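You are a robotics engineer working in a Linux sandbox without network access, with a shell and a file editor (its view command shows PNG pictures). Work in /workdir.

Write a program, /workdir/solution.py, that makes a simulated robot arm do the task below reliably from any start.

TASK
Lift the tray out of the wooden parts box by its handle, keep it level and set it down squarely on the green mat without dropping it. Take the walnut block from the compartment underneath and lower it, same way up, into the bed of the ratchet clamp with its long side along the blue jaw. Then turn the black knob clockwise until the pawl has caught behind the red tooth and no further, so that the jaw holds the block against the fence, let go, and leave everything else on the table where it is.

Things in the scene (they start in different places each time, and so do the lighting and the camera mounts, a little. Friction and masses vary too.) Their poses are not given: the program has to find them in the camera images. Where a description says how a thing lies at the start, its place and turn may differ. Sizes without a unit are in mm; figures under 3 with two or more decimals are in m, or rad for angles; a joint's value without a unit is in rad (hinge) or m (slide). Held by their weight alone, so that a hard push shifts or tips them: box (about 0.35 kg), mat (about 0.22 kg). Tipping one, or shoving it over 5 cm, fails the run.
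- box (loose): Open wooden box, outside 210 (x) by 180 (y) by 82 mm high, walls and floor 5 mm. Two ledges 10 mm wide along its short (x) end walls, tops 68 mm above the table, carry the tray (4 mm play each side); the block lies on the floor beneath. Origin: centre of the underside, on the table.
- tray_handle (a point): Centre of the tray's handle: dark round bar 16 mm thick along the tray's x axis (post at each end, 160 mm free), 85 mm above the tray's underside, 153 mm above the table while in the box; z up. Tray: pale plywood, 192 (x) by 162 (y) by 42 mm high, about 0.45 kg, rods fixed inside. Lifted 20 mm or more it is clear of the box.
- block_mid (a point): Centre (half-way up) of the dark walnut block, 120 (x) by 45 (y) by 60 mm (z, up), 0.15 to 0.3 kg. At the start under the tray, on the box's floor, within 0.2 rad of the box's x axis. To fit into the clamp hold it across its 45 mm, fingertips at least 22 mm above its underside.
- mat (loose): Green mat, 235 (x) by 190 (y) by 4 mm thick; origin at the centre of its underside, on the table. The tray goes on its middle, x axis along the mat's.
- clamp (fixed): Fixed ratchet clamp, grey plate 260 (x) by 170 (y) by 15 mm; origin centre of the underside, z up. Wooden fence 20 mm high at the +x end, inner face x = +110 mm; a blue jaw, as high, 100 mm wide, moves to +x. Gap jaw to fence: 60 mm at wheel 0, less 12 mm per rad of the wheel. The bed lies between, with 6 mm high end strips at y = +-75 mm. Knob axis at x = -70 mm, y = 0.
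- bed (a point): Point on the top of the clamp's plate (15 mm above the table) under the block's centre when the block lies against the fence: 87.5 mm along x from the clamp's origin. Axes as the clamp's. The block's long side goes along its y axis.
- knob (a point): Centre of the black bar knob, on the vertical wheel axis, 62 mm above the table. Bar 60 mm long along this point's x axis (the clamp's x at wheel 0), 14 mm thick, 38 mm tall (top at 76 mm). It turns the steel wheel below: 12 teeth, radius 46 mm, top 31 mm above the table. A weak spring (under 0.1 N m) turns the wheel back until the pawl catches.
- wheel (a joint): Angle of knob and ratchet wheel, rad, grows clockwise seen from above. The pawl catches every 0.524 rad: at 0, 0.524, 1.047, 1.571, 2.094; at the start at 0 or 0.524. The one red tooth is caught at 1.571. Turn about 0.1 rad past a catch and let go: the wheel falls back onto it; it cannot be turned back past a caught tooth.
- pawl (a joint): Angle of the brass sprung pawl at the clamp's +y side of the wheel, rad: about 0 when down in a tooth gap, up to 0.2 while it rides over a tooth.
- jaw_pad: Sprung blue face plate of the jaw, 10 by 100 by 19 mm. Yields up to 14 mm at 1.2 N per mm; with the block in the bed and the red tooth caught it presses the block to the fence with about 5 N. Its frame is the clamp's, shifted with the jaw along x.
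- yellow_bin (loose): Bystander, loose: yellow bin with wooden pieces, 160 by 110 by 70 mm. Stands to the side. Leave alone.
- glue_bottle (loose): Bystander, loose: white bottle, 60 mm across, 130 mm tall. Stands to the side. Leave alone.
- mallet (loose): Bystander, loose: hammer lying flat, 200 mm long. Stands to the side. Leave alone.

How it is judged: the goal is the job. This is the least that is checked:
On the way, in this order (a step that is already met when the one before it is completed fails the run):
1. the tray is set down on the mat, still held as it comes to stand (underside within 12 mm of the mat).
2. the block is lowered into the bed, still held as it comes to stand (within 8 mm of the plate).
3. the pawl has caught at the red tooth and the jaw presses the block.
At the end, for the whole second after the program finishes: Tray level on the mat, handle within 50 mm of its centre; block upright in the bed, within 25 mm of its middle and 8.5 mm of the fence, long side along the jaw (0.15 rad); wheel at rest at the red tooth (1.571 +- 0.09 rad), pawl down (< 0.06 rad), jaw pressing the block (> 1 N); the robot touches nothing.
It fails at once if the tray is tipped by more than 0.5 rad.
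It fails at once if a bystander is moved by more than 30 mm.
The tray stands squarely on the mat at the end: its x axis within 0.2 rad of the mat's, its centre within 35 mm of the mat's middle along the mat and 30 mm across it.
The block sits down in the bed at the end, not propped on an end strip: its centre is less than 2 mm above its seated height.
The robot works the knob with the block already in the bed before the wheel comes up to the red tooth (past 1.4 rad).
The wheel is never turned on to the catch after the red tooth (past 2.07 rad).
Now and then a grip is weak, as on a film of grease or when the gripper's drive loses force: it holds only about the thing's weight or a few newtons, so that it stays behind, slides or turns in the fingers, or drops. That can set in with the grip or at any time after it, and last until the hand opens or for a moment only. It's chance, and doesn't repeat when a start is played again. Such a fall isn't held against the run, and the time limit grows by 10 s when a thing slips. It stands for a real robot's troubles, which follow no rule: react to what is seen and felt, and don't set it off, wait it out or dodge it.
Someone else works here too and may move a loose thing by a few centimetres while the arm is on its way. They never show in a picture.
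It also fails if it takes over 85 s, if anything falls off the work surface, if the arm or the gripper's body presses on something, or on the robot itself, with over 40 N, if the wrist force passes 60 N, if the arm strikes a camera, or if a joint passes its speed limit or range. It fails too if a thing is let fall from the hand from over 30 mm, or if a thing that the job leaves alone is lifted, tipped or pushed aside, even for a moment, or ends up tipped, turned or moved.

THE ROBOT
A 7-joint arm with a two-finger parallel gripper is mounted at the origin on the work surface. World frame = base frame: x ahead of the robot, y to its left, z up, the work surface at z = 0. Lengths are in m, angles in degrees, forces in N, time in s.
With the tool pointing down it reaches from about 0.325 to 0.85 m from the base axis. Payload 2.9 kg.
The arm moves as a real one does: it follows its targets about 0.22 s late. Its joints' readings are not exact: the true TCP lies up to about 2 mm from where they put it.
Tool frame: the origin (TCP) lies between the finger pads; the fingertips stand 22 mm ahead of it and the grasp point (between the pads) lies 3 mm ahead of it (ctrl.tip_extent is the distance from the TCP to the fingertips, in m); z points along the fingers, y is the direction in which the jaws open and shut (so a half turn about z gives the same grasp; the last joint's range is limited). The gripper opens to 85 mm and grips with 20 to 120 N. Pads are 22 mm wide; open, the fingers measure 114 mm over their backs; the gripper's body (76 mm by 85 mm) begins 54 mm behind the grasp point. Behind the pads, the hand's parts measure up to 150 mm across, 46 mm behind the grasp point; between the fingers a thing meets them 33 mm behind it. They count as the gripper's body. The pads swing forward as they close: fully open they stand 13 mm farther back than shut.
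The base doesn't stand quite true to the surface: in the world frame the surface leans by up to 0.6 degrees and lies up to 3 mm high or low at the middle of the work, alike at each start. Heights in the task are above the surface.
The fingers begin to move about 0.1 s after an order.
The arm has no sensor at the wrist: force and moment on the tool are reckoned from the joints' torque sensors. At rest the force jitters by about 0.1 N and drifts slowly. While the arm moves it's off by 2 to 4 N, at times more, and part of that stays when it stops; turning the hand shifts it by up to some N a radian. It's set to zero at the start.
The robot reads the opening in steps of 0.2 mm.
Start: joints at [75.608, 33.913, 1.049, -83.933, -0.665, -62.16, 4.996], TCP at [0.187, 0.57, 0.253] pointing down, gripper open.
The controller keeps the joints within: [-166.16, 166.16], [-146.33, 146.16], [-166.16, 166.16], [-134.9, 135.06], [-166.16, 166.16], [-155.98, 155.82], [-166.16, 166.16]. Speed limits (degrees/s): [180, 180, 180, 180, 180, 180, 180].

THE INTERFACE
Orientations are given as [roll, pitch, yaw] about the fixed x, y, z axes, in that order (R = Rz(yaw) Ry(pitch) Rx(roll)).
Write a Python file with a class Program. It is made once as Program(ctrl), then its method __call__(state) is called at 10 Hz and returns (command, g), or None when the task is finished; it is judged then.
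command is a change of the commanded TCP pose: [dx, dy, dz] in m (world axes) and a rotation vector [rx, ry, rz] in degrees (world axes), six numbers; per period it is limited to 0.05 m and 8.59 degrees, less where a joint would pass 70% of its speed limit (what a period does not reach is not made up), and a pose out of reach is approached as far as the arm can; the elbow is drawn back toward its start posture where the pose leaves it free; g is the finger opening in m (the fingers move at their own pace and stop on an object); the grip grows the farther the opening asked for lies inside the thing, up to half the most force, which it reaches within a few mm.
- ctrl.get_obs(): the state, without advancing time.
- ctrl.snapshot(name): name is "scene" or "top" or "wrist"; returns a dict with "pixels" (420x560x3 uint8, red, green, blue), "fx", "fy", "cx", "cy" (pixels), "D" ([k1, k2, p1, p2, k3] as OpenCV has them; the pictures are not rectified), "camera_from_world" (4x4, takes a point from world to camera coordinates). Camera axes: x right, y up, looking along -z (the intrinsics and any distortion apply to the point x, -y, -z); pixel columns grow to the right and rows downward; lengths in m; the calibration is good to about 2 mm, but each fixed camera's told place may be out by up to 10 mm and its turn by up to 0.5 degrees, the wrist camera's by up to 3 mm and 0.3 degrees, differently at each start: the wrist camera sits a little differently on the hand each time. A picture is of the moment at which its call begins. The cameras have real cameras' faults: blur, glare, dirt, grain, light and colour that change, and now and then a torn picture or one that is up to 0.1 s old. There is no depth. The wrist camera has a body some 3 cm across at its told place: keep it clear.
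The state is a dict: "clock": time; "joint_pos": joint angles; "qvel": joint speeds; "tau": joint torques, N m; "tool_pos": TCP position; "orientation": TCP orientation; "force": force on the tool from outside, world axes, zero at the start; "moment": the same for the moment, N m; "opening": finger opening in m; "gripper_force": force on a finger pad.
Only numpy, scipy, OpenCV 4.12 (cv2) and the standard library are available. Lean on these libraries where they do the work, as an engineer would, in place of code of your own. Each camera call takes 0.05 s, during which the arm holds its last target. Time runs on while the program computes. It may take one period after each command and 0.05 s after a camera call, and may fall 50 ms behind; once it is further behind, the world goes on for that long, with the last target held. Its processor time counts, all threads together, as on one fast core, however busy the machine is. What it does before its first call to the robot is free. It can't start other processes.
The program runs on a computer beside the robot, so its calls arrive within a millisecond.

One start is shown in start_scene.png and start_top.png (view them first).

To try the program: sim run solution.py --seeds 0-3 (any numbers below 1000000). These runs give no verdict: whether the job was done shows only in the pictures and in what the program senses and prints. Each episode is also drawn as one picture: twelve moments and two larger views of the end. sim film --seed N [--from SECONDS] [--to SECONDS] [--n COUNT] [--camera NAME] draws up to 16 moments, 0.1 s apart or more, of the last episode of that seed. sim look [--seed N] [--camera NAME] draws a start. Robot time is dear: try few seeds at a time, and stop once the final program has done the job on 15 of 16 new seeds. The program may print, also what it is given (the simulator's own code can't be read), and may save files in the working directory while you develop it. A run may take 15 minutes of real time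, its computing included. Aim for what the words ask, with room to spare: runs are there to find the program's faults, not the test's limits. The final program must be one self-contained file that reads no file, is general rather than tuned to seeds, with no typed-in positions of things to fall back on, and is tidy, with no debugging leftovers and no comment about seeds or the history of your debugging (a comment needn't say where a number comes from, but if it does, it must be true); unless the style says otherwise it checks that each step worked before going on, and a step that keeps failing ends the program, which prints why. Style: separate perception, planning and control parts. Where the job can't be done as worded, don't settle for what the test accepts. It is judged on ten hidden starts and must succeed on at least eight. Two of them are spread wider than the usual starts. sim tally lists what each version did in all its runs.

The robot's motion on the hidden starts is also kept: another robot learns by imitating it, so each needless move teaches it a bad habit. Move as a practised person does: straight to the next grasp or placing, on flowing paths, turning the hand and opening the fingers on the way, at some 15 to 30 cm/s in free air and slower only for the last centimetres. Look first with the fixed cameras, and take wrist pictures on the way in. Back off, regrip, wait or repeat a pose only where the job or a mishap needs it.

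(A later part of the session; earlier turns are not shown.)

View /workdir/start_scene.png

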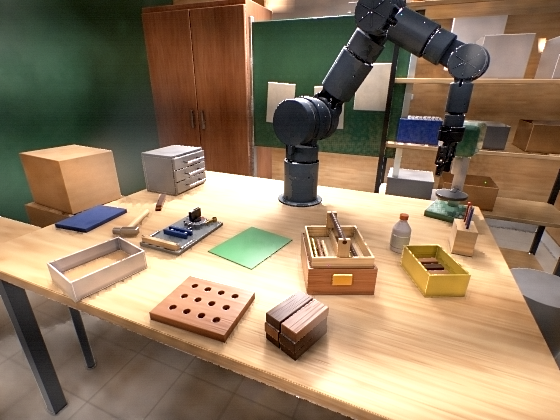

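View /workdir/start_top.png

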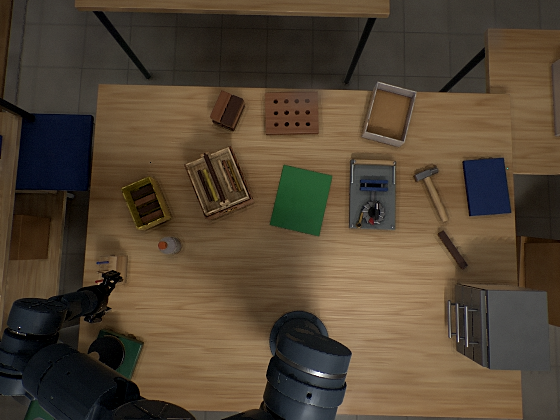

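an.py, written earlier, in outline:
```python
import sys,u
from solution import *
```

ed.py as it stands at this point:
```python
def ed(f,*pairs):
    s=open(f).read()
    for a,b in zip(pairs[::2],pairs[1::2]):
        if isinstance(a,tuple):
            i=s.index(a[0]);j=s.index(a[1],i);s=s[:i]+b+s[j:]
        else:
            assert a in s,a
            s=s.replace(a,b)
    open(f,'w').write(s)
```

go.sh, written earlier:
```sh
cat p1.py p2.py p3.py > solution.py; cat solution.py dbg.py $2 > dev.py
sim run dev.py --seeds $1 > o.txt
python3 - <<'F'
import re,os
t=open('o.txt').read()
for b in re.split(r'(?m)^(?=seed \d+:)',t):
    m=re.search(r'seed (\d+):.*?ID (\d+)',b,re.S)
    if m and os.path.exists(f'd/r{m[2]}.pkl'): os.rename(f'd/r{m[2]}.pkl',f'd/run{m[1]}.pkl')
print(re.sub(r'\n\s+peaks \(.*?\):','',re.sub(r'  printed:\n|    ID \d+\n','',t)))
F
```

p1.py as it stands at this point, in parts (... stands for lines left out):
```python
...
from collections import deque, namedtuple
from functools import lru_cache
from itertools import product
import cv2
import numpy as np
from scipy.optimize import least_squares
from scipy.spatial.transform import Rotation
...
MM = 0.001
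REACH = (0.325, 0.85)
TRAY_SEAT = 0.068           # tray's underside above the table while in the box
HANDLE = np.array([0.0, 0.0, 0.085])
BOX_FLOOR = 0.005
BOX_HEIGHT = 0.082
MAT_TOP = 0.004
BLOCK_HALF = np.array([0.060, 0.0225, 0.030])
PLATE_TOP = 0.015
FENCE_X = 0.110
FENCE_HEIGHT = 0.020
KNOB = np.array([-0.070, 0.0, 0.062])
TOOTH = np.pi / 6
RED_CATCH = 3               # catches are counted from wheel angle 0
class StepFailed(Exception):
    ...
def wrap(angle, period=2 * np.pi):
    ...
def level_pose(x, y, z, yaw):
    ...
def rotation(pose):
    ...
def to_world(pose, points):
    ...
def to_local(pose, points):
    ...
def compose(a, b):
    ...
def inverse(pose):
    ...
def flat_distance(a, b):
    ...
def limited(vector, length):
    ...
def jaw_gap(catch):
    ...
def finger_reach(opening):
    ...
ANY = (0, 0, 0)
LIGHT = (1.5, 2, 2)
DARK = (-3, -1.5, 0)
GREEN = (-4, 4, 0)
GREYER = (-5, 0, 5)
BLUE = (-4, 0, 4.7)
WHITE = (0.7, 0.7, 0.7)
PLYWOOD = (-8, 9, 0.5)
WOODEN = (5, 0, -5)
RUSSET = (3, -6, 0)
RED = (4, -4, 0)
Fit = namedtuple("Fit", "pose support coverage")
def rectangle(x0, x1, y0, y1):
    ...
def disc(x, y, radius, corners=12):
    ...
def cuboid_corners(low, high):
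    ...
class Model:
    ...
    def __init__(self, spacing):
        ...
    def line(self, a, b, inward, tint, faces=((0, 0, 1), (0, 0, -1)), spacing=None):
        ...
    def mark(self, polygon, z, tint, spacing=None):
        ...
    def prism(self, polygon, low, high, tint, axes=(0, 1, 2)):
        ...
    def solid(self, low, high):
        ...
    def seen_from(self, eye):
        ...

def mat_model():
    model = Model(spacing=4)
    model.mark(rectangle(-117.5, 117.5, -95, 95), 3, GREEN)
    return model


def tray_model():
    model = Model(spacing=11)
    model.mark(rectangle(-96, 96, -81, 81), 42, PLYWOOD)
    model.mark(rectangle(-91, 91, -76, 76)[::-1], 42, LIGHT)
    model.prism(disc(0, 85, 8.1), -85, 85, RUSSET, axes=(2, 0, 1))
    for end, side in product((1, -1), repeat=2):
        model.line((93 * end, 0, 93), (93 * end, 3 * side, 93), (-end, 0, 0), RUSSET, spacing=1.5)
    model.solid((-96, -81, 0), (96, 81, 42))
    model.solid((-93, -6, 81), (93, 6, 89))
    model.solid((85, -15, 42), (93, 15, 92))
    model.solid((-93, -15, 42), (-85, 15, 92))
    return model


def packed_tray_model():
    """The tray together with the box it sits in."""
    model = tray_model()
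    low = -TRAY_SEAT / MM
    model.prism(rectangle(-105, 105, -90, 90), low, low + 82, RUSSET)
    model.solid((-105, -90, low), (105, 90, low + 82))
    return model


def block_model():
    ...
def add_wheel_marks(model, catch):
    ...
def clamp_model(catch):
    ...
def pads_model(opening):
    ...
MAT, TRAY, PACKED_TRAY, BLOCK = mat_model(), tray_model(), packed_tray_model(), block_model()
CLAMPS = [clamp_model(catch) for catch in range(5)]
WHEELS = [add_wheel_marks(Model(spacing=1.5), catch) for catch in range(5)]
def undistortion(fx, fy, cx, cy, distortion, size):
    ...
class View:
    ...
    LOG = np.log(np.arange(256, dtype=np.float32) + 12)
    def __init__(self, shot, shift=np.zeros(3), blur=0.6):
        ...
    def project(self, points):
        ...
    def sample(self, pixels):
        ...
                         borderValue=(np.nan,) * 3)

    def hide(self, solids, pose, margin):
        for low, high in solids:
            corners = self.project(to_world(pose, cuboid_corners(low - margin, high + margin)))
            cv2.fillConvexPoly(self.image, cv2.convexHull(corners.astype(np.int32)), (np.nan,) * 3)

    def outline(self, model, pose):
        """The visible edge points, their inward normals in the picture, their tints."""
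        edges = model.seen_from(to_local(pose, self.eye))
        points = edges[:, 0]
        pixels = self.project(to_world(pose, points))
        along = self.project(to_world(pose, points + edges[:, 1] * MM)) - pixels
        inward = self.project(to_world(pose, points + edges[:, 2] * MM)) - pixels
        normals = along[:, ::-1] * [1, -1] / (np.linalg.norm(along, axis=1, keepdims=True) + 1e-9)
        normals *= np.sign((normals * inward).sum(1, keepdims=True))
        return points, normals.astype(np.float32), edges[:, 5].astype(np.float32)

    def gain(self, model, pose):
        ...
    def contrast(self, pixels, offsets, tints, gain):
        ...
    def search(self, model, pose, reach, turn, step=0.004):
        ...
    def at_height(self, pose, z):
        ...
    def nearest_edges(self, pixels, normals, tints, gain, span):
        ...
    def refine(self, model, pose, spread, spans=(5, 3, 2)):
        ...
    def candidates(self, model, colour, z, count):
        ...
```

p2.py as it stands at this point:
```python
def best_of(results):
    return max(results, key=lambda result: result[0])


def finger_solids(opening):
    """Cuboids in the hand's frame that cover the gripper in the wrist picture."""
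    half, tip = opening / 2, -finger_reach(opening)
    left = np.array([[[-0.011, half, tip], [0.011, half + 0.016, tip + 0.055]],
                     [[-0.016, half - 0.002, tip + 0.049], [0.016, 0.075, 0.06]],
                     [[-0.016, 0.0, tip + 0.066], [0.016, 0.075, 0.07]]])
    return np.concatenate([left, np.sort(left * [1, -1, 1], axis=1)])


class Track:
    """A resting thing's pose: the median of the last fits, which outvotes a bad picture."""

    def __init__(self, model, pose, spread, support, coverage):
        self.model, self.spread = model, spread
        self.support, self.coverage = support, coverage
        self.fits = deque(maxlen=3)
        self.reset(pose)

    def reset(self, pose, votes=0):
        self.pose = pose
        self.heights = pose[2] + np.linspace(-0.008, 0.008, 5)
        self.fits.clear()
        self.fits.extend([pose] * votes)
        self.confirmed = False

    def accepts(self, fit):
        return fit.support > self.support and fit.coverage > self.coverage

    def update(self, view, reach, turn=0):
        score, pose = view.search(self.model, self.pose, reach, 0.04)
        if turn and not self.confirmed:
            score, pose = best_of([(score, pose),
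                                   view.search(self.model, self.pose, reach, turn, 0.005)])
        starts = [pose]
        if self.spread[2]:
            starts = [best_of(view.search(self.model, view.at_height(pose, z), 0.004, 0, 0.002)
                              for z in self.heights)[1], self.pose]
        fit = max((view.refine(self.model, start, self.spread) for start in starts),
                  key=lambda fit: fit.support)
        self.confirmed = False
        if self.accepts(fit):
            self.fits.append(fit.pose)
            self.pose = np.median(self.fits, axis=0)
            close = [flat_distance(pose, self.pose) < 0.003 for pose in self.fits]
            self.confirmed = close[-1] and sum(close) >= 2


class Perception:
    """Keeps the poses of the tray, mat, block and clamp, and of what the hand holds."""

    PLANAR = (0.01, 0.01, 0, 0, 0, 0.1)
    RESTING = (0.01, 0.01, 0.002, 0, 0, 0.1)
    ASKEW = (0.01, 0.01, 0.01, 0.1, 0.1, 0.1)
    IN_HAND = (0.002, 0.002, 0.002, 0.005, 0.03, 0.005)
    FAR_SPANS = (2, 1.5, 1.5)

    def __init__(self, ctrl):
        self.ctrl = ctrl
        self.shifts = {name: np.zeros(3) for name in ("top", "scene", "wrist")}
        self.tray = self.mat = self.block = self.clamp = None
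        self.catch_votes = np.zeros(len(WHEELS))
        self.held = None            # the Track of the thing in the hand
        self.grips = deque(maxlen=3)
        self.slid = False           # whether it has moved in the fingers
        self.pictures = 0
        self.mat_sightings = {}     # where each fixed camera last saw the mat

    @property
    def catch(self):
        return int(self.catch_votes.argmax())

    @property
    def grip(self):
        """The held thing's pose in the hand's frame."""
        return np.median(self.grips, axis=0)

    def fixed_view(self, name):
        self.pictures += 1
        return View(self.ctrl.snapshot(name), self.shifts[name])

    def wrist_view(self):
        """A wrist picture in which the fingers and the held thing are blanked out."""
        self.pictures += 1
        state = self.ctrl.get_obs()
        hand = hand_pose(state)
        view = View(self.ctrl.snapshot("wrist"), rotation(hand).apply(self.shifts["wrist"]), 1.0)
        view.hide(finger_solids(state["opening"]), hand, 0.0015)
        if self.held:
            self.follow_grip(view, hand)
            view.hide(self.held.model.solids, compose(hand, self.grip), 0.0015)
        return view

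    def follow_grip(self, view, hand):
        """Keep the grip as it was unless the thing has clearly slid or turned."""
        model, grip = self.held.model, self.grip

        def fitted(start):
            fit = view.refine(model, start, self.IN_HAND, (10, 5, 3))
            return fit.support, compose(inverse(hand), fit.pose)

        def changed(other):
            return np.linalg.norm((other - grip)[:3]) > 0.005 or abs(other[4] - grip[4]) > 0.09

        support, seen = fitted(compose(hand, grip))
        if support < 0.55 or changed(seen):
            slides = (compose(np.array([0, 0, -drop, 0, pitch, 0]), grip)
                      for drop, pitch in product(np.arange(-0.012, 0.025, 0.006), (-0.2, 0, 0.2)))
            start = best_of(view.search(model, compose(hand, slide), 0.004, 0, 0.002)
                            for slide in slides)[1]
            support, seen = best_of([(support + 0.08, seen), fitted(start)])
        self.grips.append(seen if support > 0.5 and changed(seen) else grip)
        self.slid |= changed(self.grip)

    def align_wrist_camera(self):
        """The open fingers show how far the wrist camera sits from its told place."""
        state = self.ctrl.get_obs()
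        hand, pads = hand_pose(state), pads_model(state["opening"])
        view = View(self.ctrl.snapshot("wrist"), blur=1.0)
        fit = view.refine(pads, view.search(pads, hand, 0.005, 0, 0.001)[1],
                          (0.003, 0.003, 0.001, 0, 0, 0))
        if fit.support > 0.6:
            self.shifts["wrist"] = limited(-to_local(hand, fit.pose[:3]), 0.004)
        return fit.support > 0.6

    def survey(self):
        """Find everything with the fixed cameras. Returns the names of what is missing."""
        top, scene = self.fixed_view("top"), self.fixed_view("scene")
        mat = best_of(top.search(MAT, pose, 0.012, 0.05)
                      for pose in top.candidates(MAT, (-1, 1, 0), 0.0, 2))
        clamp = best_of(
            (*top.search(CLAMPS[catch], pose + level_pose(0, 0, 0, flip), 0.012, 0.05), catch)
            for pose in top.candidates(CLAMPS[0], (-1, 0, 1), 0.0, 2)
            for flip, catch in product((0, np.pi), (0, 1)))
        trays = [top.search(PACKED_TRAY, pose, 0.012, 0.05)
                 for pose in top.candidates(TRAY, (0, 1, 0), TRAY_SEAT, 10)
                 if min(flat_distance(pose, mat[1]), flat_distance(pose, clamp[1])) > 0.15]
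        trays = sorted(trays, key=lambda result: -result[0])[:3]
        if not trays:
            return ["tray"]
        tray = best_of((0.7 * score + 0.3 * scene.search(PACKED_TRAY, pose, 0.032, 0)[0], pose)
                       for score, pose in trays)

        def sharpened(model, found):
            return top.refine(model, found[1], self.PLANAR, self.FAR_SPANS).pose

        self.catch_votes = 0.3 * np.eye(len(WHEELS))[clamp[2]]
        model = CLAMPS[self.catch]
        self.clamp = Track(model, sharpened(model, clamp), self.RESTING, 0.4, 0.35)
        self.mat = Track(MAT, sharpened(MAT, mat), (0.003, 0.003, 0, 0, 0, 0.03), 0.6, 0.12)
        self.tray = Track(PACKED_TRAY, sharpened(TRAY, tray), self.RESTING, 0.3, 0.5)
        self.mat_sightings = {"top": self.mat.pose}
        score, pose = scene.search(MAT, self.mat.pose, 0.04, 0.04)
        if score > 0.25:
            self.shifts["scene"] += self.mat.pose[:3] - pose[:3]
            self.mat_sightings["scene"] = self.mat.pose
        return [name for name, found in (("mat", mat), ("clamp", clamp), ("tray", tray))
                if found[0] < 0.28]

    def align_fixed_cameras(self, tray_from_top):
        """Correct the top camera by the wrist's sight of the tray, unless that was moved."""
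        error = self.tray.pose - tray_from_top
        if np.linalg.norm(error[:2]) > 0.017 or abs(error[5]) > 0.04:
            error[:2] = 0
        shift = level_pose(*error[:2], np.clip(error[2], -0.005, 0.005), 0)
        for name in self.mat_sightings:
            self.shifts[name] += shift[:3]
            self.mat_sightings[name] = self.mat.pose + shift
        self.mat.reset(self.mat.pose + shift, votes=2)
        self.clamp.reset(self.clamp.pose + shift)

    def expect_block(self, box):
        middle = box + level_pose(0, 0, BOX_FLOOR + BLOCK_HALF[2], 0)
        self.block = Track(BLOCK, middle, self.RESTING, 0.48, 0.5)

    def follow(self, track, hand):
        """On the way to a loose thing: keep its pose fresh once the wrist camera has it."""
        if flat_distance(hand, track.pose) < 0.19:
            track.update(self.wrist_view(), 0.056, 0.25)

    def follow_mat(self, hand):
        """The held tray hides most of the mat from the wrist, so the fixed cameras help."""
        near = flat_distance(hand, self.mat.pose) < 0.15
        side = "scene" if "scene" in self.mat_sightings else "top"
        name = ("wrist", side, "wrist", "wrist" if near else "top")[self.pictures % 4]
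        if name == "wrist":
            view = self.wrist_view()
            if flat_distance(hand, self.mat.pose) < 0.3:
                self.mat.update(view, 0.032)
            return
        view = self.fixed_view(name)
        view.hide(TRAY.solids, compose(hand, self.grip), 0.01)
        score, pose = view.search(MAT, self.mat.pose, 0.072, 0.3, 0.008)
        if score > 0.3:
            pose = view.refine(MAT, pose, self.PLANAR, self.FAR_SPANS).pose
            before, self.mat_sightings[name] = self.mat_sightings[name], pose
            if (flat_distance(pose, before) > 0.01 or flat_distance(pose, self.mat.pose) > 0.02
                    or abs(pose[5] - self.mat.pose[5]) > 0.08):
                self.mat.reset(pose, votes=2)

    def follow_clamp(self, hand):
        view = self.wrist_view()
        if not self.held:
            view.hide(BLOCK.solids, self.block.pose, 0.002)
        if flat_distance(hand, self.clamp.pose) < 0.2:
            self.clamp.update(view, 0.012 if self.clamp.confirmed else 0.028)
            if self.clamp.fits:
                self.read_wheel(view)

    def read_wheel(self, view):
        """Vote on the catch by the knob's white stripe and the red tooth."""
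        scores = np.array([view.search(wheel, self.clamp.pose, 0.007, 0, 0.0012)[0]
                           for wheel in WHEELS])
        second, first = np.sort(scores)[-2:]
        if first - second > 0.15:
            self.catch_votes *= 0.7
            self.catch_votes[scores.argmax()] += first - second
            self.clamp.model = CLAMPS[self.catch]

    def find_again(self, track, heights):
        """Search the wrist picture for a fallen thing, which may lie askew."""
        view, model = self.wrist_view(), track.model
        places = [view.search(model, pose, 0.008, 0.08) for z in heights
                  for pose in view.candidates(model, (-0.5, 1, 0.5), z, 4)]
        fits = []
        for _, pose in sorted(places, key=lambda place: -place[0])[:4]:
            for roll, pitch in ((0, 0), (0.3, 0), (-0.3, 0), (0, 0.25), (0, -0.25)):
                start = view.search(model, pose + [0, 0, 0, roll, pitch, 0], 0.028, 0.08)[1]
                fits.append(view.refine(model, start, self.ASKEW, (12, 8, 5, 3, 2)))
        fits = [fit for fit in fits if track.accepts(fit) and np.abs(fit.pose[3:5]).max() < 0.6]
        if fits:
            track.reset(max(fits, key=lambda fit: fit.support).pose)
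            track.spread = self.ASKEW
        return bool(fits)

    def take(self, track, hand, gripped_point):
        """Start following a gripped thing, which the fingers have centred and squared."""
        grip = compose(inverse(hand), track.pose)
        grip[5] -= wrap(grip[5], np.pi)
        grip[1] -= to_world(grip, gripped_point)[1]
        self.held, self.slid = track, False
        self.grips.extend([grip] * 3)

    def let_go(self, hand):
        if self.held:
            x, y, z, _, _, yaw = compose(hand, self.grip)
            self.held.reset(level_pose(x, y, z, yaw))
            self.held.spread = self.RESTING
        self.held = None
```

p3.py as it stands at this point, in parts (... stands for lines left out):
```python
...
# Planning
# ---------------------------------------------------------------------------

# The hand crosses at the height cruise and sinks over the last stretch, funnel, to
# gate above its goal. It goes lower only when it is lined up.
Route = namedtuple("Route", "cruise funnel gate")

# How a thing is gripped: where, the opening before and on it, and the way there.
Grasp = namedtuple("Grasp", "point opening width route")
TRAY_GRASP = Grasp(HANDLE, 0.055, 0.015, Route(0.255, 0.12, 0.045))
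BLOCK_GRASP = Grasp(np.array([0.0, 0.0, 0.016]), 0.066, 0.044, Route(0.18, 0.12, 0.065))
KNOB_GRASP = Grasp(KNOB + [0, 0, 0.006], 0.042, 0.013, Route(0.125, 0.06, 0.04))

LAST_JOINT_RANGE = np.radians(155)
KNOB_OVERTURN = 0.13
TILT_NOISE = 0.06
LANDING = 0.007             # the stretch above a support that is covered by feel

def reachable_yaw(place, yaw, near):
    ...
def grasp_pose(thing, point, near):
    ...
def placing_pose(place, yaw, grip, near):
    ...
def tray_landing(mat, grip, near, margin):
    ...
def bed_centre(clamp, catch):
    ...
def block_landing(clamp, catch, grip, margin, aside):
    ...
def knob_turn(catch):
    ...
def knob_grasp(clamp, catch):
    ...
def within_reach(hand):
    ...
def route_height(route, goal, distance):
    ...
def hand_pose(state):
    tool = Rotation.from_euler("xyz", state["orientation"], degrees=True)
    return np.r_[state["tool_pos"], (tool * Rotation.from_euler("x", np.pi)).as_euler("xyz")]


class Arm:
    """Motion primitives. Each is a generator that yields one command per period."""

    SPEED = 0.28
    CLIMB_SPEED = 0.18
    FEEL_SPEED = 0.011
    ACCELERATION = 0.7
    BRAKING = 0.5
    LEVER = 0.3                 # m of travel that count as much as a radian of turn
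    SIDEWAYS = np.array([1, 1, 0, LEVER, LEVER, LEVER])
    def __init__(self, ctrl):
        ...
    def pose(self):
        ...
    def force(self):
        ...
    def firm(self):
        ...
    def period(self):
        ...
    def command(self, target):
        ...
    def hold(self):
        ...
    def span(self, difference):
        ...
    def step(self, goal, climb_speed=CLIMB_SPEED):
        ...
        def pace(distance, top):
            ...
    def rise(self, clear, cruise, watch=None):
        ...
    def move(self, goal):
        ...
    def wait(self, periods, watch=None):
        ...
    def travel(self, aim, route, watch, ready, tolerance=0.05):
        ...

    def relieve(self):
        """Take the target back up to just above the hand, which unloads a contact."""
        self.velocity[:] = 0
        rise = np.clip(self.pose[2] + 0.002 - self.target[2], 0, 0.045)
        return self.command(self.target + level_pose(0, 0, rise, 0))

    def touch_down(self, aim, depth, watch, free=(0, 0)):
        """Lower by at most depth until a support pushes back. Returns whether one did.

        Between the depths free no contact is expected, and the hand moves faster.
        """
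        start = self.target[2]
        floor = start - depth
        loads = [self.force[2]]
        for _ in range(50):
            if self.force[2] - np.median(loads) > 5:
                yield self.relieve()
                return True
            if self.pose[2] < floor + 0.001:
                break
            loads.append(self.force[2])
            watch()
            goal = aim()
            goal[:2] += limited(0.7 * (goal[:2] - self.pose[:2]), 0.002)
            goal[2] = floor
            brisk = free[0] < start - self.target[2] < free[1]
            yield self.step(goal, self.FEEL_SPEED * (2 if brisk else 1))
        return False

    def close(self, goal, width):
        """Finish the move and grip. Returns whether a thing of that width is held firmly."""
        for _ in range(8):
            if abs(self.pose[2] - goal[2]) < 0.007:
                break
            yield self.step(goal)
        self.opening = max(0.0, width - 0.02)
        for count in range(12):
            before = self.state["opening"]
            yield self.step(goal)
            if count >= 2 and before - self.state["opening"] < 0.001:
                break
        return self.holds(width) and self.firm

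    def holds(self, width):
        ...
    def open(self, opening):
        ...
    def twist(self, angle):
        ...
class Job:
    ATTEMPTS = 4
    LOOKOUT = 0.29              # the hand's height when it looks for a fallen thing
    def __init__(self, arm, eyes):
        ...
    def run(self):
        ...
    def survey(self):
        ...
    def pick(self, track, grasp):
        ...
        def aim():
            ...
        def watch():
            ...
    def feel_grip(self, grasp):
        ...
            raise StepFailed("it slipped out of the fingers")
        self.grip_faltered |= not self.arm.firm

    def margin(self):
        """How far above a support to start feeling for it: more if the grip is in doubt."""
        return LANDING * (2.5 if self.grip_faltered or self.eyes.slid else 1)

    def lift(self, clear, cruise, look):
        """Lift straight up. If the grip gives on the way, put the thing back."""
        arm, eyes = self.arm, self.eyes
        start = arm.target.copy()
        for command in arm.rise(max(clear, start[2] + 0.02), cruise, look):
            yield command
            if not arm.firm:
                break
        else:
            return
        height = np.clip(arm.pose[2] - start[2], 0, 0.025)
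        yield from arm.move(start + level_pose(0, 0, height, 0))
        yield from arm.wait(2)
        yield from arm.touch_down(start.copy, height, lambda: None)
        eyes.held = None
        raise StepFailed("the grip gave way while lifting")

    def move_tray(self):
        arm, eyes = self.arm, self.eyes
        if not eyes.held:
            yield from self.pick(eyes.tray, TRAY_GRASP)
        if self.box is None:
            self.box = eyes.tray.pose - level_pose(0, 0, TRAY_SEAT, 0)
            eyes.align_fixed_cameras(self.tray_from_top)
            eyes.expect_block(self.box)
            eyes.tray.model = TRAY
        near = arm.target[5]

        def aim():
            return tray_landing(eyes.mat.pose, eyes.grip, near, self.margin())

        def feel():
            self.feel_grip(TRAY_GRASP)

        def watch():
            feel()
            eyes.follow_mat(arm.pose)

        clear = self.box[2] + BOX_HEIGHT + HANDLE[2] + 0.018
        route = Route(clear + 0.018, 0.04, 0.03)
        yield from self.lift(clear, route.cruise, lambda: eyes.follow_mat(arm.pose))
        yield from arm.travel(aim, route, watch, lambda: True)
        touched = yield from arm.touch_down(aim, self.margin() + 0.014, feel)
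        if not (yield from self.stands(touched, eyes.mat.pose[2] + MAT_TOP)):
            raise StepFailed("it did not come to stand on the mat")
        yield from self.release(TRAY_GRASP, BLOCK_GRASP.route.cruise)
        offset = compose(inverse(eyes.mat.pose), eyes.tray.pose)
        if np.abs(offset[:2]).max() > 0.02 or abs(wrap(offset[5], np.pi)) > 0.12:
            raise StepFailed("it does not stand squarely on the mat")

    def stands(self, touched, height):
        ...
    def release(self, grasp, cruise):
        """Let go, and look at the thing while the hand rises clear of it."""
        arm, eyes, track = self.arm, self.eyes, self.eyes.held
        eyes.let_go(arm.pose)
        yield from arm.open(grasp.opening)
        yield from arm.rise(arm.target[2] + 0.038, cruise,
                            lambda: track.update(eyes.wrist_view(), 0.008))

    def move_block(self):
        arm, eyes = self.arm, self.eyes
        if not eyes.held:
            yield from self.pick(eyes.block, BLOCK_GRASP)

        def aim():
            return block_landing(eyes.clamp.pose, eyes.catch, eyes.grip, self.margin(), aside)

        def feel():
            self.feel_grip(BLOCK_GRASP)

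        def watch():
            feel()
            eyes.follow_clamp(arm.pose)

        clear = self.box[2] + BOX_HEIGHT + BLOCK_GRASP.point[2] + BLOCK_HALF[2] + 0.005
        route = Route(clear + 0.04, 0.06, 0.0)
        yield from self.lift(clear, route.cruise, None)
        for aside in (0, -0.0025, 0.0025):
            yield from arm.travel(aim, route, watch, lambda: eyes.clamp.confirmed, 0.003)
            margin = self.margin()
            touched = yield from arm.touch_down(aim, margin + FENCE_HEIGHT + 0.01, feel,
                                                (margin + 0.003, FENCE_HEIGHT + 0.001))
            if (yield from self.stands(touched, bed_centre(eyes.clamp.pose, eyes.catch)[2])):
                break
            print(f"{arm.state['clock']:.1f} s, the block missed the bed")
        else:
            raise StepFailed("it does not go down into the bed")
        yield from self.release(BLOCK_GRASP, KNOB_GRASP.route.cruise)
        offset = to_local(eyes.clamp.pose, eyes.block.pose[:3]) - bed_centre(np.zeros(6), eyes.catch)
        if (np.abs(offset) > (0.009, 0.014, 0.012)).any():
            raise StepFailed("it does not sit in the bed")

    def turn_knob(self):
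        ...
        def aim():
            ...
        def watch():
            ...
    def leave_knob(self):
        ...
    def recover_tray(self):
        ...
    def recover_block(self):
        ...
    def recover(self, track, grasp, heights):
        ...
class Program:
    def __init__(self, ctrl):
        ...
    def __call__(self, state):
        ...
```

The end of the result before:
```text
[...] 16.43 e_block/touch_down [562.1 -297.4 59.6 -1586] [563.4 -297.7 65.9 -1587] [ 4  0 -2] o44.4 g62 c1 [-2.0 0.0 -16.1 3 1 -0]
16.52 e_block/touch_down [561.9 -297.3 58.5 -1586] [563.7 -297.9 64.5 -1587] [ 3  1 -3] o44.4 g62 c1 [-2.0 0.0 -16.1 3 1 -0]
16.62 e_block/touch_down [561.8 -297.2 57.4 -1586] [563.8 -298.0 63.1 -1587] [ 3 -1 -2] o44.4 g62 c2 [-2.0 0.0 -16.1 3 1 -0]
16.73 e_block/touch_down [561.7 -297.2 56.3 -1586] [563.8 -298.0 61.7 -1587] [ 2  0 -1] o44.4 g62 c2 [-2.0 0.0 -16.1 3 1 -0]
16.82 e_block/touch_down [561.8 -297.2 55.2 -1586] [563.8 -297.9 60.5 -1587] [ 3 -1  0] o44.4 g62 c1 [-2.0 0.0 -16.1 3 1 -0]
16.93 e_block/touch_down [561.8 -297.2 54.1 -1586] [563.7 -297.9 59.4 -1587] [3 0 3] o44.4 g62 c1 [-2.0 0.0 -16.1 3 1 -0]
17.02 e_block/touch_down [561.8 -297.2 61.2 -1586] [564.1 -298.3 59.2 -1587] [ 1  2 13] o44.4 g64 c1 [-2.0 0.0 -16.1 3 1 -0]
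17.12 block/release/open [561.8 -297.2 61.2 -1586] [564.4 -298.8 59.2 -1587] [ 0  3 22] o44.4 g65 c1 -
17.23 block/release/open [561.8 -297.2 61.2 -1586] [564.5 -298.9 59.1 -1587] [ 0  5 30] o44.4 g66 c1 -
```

```bash
cd /workdir; python3 -c "
from an import *
for n in (0,2,3,5,8,9,10,13):
  L=u.load(f'd/run{n}.pkl');S=L['st']
  r=[r for r in S if r['ph']=='move_block/touch_down'][-1];t=[r for r in S if r['ph']=='move_tray/touch_down'][-1]
  g=np.array([compose(inverse(hand_pose(L['pic'][f[0]][1])),f[2][0]) for f in L['fit'] if f[3] and f[1]=='block'])
  sp=[f[2][1] for f in L['fit'] if f[3] and f[1]=='block']
  print(n,'contact-45',round(r['st']['tool_pos'][2]*1e3-45,1),'clampz',mm(r['clamp'][2:3]),mm(S[-1]['clamp'][2:3]),'rest grip',mm(r['grip'][:3]),'inhand',mm(np.median(g,0)),mm(g.std(0)[:3]),np.round([min(sp),np.median(sp)],2),'blockz',mm(r['block'][2:3]-.035),'trayz',mm(t['tray'][2:3]-.068), mm(compose(inverse(t['tray']),r['block'])[[0,1]]))
"; python3 an.py s 9 5 8 | cut -c1-120
```

```text
0 contact-45 11.5 clampz [-4.2] [-6.4] rest grip [-1.3 0.0 -17.6] inhand [-0.2 0.1 -14.2 1 11 16] [0.6 0.4 1.5] [0.74 0.85] blockz [-5.1] trayz [-3.6] [13.4 -1.0]
2 contact-45 12.7 clampz [-3.2] [-4.3] rest grip [-2.1 0.0 -17.4] inhand [-1.6 -0.2 -14.0 -1 51 0] [0.5 0.3 1.1] [0.81 0.89] blockz [-1.9] trayz [-0.5] [5.0 -1.6]
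3 contact-45 12.6 clampz [-3.8] [-3.8] rest grip [-1.6 -0.1 -10.9] inhand [-0.7 -0.4 -9.9 -3 57 -1] [0.6 0.6 1.7] [0.8  0.88] blockz [-7.2] trayz [-2.5] [9.3 1.7]
5 contact-45 13.8 clampz [-3.5] [-3.8] rest grip [-0.7 0.0 -17.3] inhand [-1.0 -0.1 -15.2 0 42 2] [0.4 0.5 1.3] [0.85 0.89] blockz [-1.8] trayz [-0.8] [-6.4 6.2]
8 contact-45 12.8 clampz [-3.7] [-3.9] rest grip [-0.3 -0.2 -12.7] inhand [0.4 -0.5 -12.7 -4 22 -7] [0.4 0.1 0.1] [0.88 0.9 ] blockz [-2.9] trayz [-0.9] [-19.1 -0.1]
9 contact-45 9.7 clampz [-4.9] [-4.4] rest grip [-0.5 0.0 -12.2] inhand [-0.3 0.1 -12.5 -0 24 -8] [0.5 0.4 1.3] [0.81 0.87] blockz [-6.7] trayz [-2.8] [-1.3 9.9]
10 contact-45 14.2 clampz [-6.1] [-5.3] rest grip [-2.0 0.0 -16.1] inhand [-2.9 -0.4 -15.3 1 50 -1] [3.2 1.6 5.3] [0.19 0.88] blockz [-0.6] trayz [-1.9] [-9.1 -1.6]
13 contact-45 17.7 clampz [-4.2] [-1.4] rest grip [-2.3 -0.0 -16.7] inhand [-2.9 -0.3 -16.7 -1 57 3] [1.1 1.0 2.7] [0.23 0.87] blockz [-0.2] trayz [-3.6] [-15.2 7.8]
5.01 ove_tray/lift/move [577.4 8.8 155.6 237] [577.8 8.1 158.4 235] [-3 -1 -3] o15.5 g11 c1 [-0.4 0.1 -83.4 1 -4 -0]
5.11 ove_tray/lift/move [577.4 8.8 150.3 237] [577.9 8.1 164.6 235] [-2 -1 -2] o15.5 g10 c1 [-0.4 0.1 -83.4 1 -4 -0]
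5.21 ove_tray/lift/wait [577.4 8.8 150.3 237] [578.5 8.2 164.2 236] [-3 -2 -1] o15.5 g12 c1 [-0.4 0.1 -83.4 1 -4 -0]
5.31 ove_tray/lift/wait [577.4 8.8 150.3 237] [579.9 8.5 163.6 235] [-3 -2 -1] o15.3 g13 c1 [-0.4 0.1 -83.4 1 -4 -0]
5.41 ay/lift/touch_down [575.4 8.7 150.3 237] [581.3 8.9 158.9 236] [-1 -1  1] o15.3 g15 c1 [-0.4 0.1 -83.4 1 -4 -0]
5.51 ay/lift/touch_down [576.0 9.0 150.3 237] [579.5 8.5 154.4 236] [-2 -4  0] o15.3 g16 c1 [-0.4 0.1 -83.4 1 -4 -0]
5.61 ay/lift/touch_down [576.8 9.2 150.3 237] [578.3 8.2 152.1 235] [-2 -1  1] o15.3 g17 c1 [-0.4 0.1 -83.4 1 -4 -0]
5.71 _tray/recover/open [576.8 9.2 150.3 237] [577.6 8.1 151.1 235] [ 0 -3  0] o15.5 g14 c0 -
5.81 _tray/recover/open [576.8 9.2 150.3 237] [577.3 8.0 150.4 235] [-1 -4  0] o15.5 g13 c1 -
5.91 _tray/recover/rise [576.8 9.2 157.3 237] [577.3 9.0 149.7 236] [-2 -2 -3] o28.7 g0 c1 -
6.01 _tray/recover/rise [576.8 9.2 171.3 237] [577.3 8.9 149.3 236] [-2 -1 -2] o43.7 g0 c1 -
6.11 _tray/recover/rise [576.8 9.2 184.5 237] [577.6 8.6 149.2 235] [-2 -2 -1] o54.9 g0 c1 -
6.21 _tray/recover/rise [576.8 9.2 192.7 237] [576.5 8.4 153.6 235] [ 1 -2 -4] o55.0 g0 c1 -
6.31 _tray/recover/rise [576.8 9.2 195.3 237] [573.0 8.0 165.9 235] [-3 -5 -4] o55.0 g0 c1 -
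6.41 _tray/recover/wait [576.8 9.2 195.3 237] [576.9 8.3 181.3 235] [-2 -2 -1] o55.0 g0 c1 -
6.51 _tray/recover/wait [576.8 9.2 195.3 237] [578.6 8.7 190.8 235] [-1 -1 -1] o55.0 g0 c68 -
6.66 e_tray/pick/travel [577.9 8.1 179.8 236] [577.8 8.8 194.1 235] [-1 -2 -2] o55.0 g0 c98 -
6.86 e_tray/pick/travel [577.9 8.0 164.8 237] [577.6 8.7 194.3 236] [-2 -2 -3] o55.0 g0 c38 -
7.01 e_tray/pick/travel [577.9 8.0 151.4 236] [579.6 8.4 193.6 235] [-5 -2 -2] o55.0 g0 c41 -
7.16 ve_tray/pick/close [577.9 8.0 150.2 236] [583.2 8.3 179.3 235] [ 0 -3 -2] o55.0 g0 c39 -
7.31 ve_tray/pick/close [577.9 8.0 150.2 236] [579.5 7.7 159.9 234] [-2 -3  0] o55.0 g0 c1 -
7.41 ve_tray/pick/close [577.9 8.0 150.2 236] [578.7 7.6 153.6 234] [-3 -1 -2] o55.0 g0 c1 -
7.51 ve_tray/pick/close [577.9 8.0 150.2 236] [579.1 7.8 151.9 234] [-3 -2 -1] o55.0 g0 c1 -
7.61 ve_tray/pick/close [577.9 8.0 150.2 236] [579.5 7.8 151.5 236] [-2 -2 -1] o41.8 g0 c1 -
7.71 ve_tray/pick/close [577.9 8.0 150.2 236] [579.3 7.7 150.9 237] [-2 -2 -1] o26.7 g0 c1 -
7.81 ve_tray/pick/close [577.9 8.0 150.2 236] [579.4 7.9 150.8 237] [-3 -1 -1] o14.3 g59 c1 -
7.91 move_tray/lift [577.9 8.0 165.9 236] [579.4 7.9 150.8 237] [-4  0  6] o14.3 g59 c35 [-1.4 0.2 -85.6 2 0 0]
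```

```bash
cd /workdir; python3 - <<'E'
from ed import ed
ed('p1.py',"def tray_model():","def tray_model(rim_tint=ANY):","42, PLYWOOD)","42, rim_tint)","    model = tray_model()\n","    model = tray_model(PLYWOOD)\n",
"    def outline(",'''    def hide_grey(self):
        """Blank out what is neither green nor wooden, such as the arm and glare."""
        grey = self.image[..., :2].max(-1) - self.image[..., 2] < 0.06
        self.image[cv2.dilate(grey.astype(np.uint8), None) > 0] = np.nan

    def outline(''',"self.image[..., :2].max(-1)","np.maximum(self.image[..., 0], self.image[..., 1])")
ed('p2.py',"        self.fits = deque(maxlen=3)\n","","        self.fits.clear()\n        self.fits.extend([pose] * votes)\n","        self.fits = [pose] * votes\n",
'''            self.pose = np.median(self.fits, axis=0)
            close = [flat_distance(pose, self.pose) < 0.003 for pose in self.fits]''','''            self.pose = np.median(self.fits[-3:], axis=0)
            close = [flat_distance(pose, self.pose) < 0.003 for pose in self.fits[-3:]]
            self.pose[2] = np.median(self.fits[-7:], axis=0)[2]''',
"fit.support, compose(inverse(hand), fit.pose)","fit.support, compose(inverse(hand), fit.pose) - self.grip_bias",
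"return np.linalg.norm((other - grip)[:3]) > 0.005","return np.linalg.norm((other - grip)[:3]) > 0.006",
"        self.slid = False  ","        self.grip_bias = np.zeros(6)\n        self.slid = False  ",
"        self.held, self.slid = track, False\n",'''        fit = self.wrist_view().refine(track.model, compose(hand, grip), self.IN_HAND, (10, 5, 3))
        bias = wrap(compose(inverse(hand), fit.pose) - grip)
        self.grip_bias = np.r_[limited(bias[:3], 0.006), limited(bias[3:], 0.06)]
        self.held, self.slid = track, False
''',
"0.6, 0.12)","0.7, 0.05)","view, 0.032)","view, 0.048)",
('        score, pose = view.search(MAT, self.mat.pose, 0.072','            before, self'),'''        view.hide_grey()
        _, pose = view.search(MAT, self.mat.pose, 0.072, 0.3, 0.008)
        pose, support, coverage = view.refine(MAT, pose, self.PLANAR, self.FAR_SPANS)
        if support > 0.5 and support * coverage > 0.27:
''',
"    def follow_clamp",'''    def look_at_released(self, track):
        view = self.wrist_view()
        track.update(view, 0.008)
        if track is self.tray:
            view.hide(TRAY.solids, track.pose, 0.0015)
            self.mat.update(view, 0.048)

    def follow_clamp''')
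ed('p3.py',"    FEEL_SPEED = 0.011\n","",
'''# How a thing is gripped: where, the opening before and on it, and the way there.
Grasp = namedtuple("Grasp", "point opening width route")''','''# How a thing is handled: where it is gripped, the opening before and on it, the way
# there, and the speed at which it may meet a support.
Grasp = namedtuple("Grasp", "point opening width route touch_speed")''',"0.12, 0.045))","0.12, 0.045), 0.009)","0.12, 0.065))","0.12, 0.065), 0.012)","0.06, 0.04))","0.06, 0.04), None)",
"aim, depth, watch, free","aim, depth, speed, watch, free","in range(50)","in range(60)",
"            if self.force[2] - np.median(loads) > 5:","            push = self.force[2] - np.median(loads)\n            if push > 5:",
"self.step(goal, self.FEEL_SPEED * (2 if brisk else 1))","self.step(goal, speed * (0.5 if push > 2.2 else 2 if brisk else 1))",
"limited(0.7 *","limited(0.4 *",
'''        for count in range(12):
            before = self.state["opening"]
            yield self.step(goal)
            if count >= 2 and before - self.state["opening"] < 0.001:''','''        eased = goal + level_pose(0, 0, 0.002, 0)       # the arm overshoots after a descent
        for count in range(12):
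            before = self.state["opening"]
            yield self.step(eased)
            if self.firm or (count >= 3 and before - self.state["opening"] < 0.001):''',
"def lift(self, clear","def lift(self, grasp, clear","height, lambda: None","height, grasp.touch_speed, lambda: None",
"self.lift(clear, route.cruise, lambda","self.lift(TRAY_GRASP, clear, route.cruise, lambda","self.lift(clear, route.cruise, None","self.lift(BLOCK_GRASP, clear, route.cruise, None",
"self.margin() + 0.014, feel)","self.margin() + 0.014,\n                                            TRAY_GRASP.touch_speed, feel)",
"FENCE_HEIGHT + 0.01, feel,\n","FENCE_HEIGHT + 0.01,\n                                                BLOCK_GRASP.touch_speed, feel,\n",
"(margin + 0.003, FENCE_HEIGHT + 0.001)","(margin + 0.003, FENCE_HEIGHT)",
''', cruise,
                            lambda: track.update(eyes.wrist_view(), 0.008))''',", cruise, lambda: eyes.look_at_released(track))")
E
cat > inj.py <<'E'
def _inject(s,st,ph,r):
    k=s.n%2
    key=('move_tray/travel','move_block/travel')[k]
    if ph==key and 't' not in s.mem: s.mem['t']=st['clock']+.3+(s.n//2%10)*.15
    if 't' in s.mem and s.mem['t']<=st['clock']<s.mem['t']+.35 and ph==key:
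        print('inject',key,round(st['clock'],2));return r[0],(.019,.048)[k]
    return r
E
bash go.sh 3,14-20 inj.py; python3 sm.py 3 14 15 16 17 18 19 20
```

View /workdir/a.png

```text
seed 3: ran (42.23 s, 2.27 s of it while the program computed) {'wrist_N': 15.75, 'joint_speed': 0.47}
    inject move_tray/travel 6.18
    inject move_tray/travel 6.33
    6.8 s, moving the tray: it slipped out of the fingers
    13.8 s, moving the tray: could not line up on it
    Done: tray on the mat, block in the clamp, pawl behind the red tooth.
seed 14: ran (30.82 s, 1.38 s of it while the program computed) {'wrist_N': 19.23, 'joint_speed': 0.33}
    inject move_block/travel 13.78
    inject move_block/travel 13.93
    inject move_block/travel 14.07
    14.5 s, moving the block: it slipped out of the fingers
    Done: tray on the mat, block in the clamp, pawl behind the red tooth.
seed 15: ran (4.48 s, 2.13 s of it while the program computed) {'wrist_N': 0.17, 'joint_speed': 0.0}
    0.0 s, finding the things: cannot see the tray
    0.8 s, finding the things: cannot see the tray
    1.6 s, finding the things: cannot see the tray
    2.4 s, finding the things: cannot see the tray
    Stopping: finding the things failed 4 times.
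seed 16: ran (34.64 s, 1.34 s of it while the program computed) {'wrist_N': 19.16, 'joint_speed': 0.42}; upsets: ['mat was moved 20 mm at 5.4 s']
    inject move_block/travel 12.91
    inject move_block/travel 13.06
    inject move_block/travel 13.21
    13.7 s, moving the block: it slipped out of the fingers
    Done: tray on the mat, block in the clamp, pawl behind the red tooth.
seed 17: stopped at 27.59 s: the force at the wrist passed 60 N (27.59 s, 1.89 s of it while the program computed) {'wrist_N': 62.15, 'joint_speed': 0.33}
    inject move_block/travel 15.59
    inject move_block/travel 15.74
    inject move_block/travel 15.89
    16.3 s, moving the block: it slipped out of the fingers
    22.9 s, moving the block: could not line up on it
seed 18: ran (33.2 s, 1.4 s of it while the program computed) {'wrist_N': 22.24, 'joint_speed': 0.3}; upsets: ['mat was moved 35 mm at 5.4 s']
    inject move_tray/travel 5.6
    inject move_tray/travel 5.75
    inject move_tray/travel 5.9
    6.3 s, moving the tray: it slipped out of the fingers
    Done: tray on the mat, block in the clamp, pawl behind the red tooth.
seed 19: stopped at 18.42 s: the force at the wrist passed 60 N (18.42 s, 1.44 s of it while the program computed) {'wrist_N': 61.61, 'joint_speed': 0.44}
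    inject move_block/travel 13.57
    inject move_block/travel 13.72
    14.2 s, moving the block: it slipped out of the fingers
seed 20: ran (35.63 s, 2.67 s of it while the program computed) {'wrist_N': 21.16, 'joint_speed': 0.5}; upsets: ['mat was moved 26 mm at 5.2 s']
    inject move_block/travel 14.21
    inject move_block/travel 14.36
    inject move_block/travel 14.51
    15.0 s, moving the block: it slipped out of the fingers
    21.2 s, moving the block: could not line up on it
    27.6 s, moving the block: could not line up on it
    34.0 s, moving the block: could not line up on it
    Stopping: moving the block failed 4 times.
seed 3 drawn, picture: /workdir/pics/film_56_3.png
seed 14 drawn, picture: /workdir/pics/film_56_14.png
seed 15 drawn, picture: /workdir/pics/film_56_15.png
seed 16 drawn, picture: /workdir/pics/film_56_16.png
seed 17 drawn, picture: /workdir/pics/film_56_17.png
seed 18 drawn, picture: /workdir/pics/film_56_18.png
seed 19 drawn, picture: /workdir/pics/film_56_19.png
seed 20 drawn, picture: /workdir/pics/film_56_20.png
8 run

3: tray drop 26.6 F8 block drop 25.0 F11 lat 0.1..1.7 pick F5 lift F7 knob F13 | tray-mat [2.2 -1.0 22.7] (0.8 0.7) block [85.8 -2.0 43.9 -1572] v[0. 0. 0. 1. 0.] cpu0.85
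14: tray drop 3.8 F15 block drop 23.6 F13 lat 1.1..1.8 pick F5 lift F12 knob F19 | tray-mat [0.6 -2.0 -3.7] (1.0 0.8) block [84.8 -2.2 48.0 -1585] v[0.  0.  0.  1.2 0. ] cpu0.70
Traceback (most recent call last):
  File "/workdir/sm.py", line 14, in <module>
    s+=f" | tray-mat {mm(compose(inverse(m.pose),t.pose)[[0,1,5]])} ({m[1]:.1f} {t[1]:.1f}) block {mm(compose(inverse(r['clamp']),r['block'])[[0,1,2,5]])} v{r['votes'].round(1)} cpu{max(x['cpu'] for x in S[1:]):.2f}"
                                                                                                      ~~~~~~~^^^^^^^^^^^^^^^^^^^^^^^^^^^^^^^^
  File "/workdir/solution.py", line 62, in compose
    return np.r_[to_world(a, b[:3]), (rotation(a) * rotation(b)).as_euler("xyz")]
                             ~^^^^
TypeError: 'NoneType' object is not subscriptable
```

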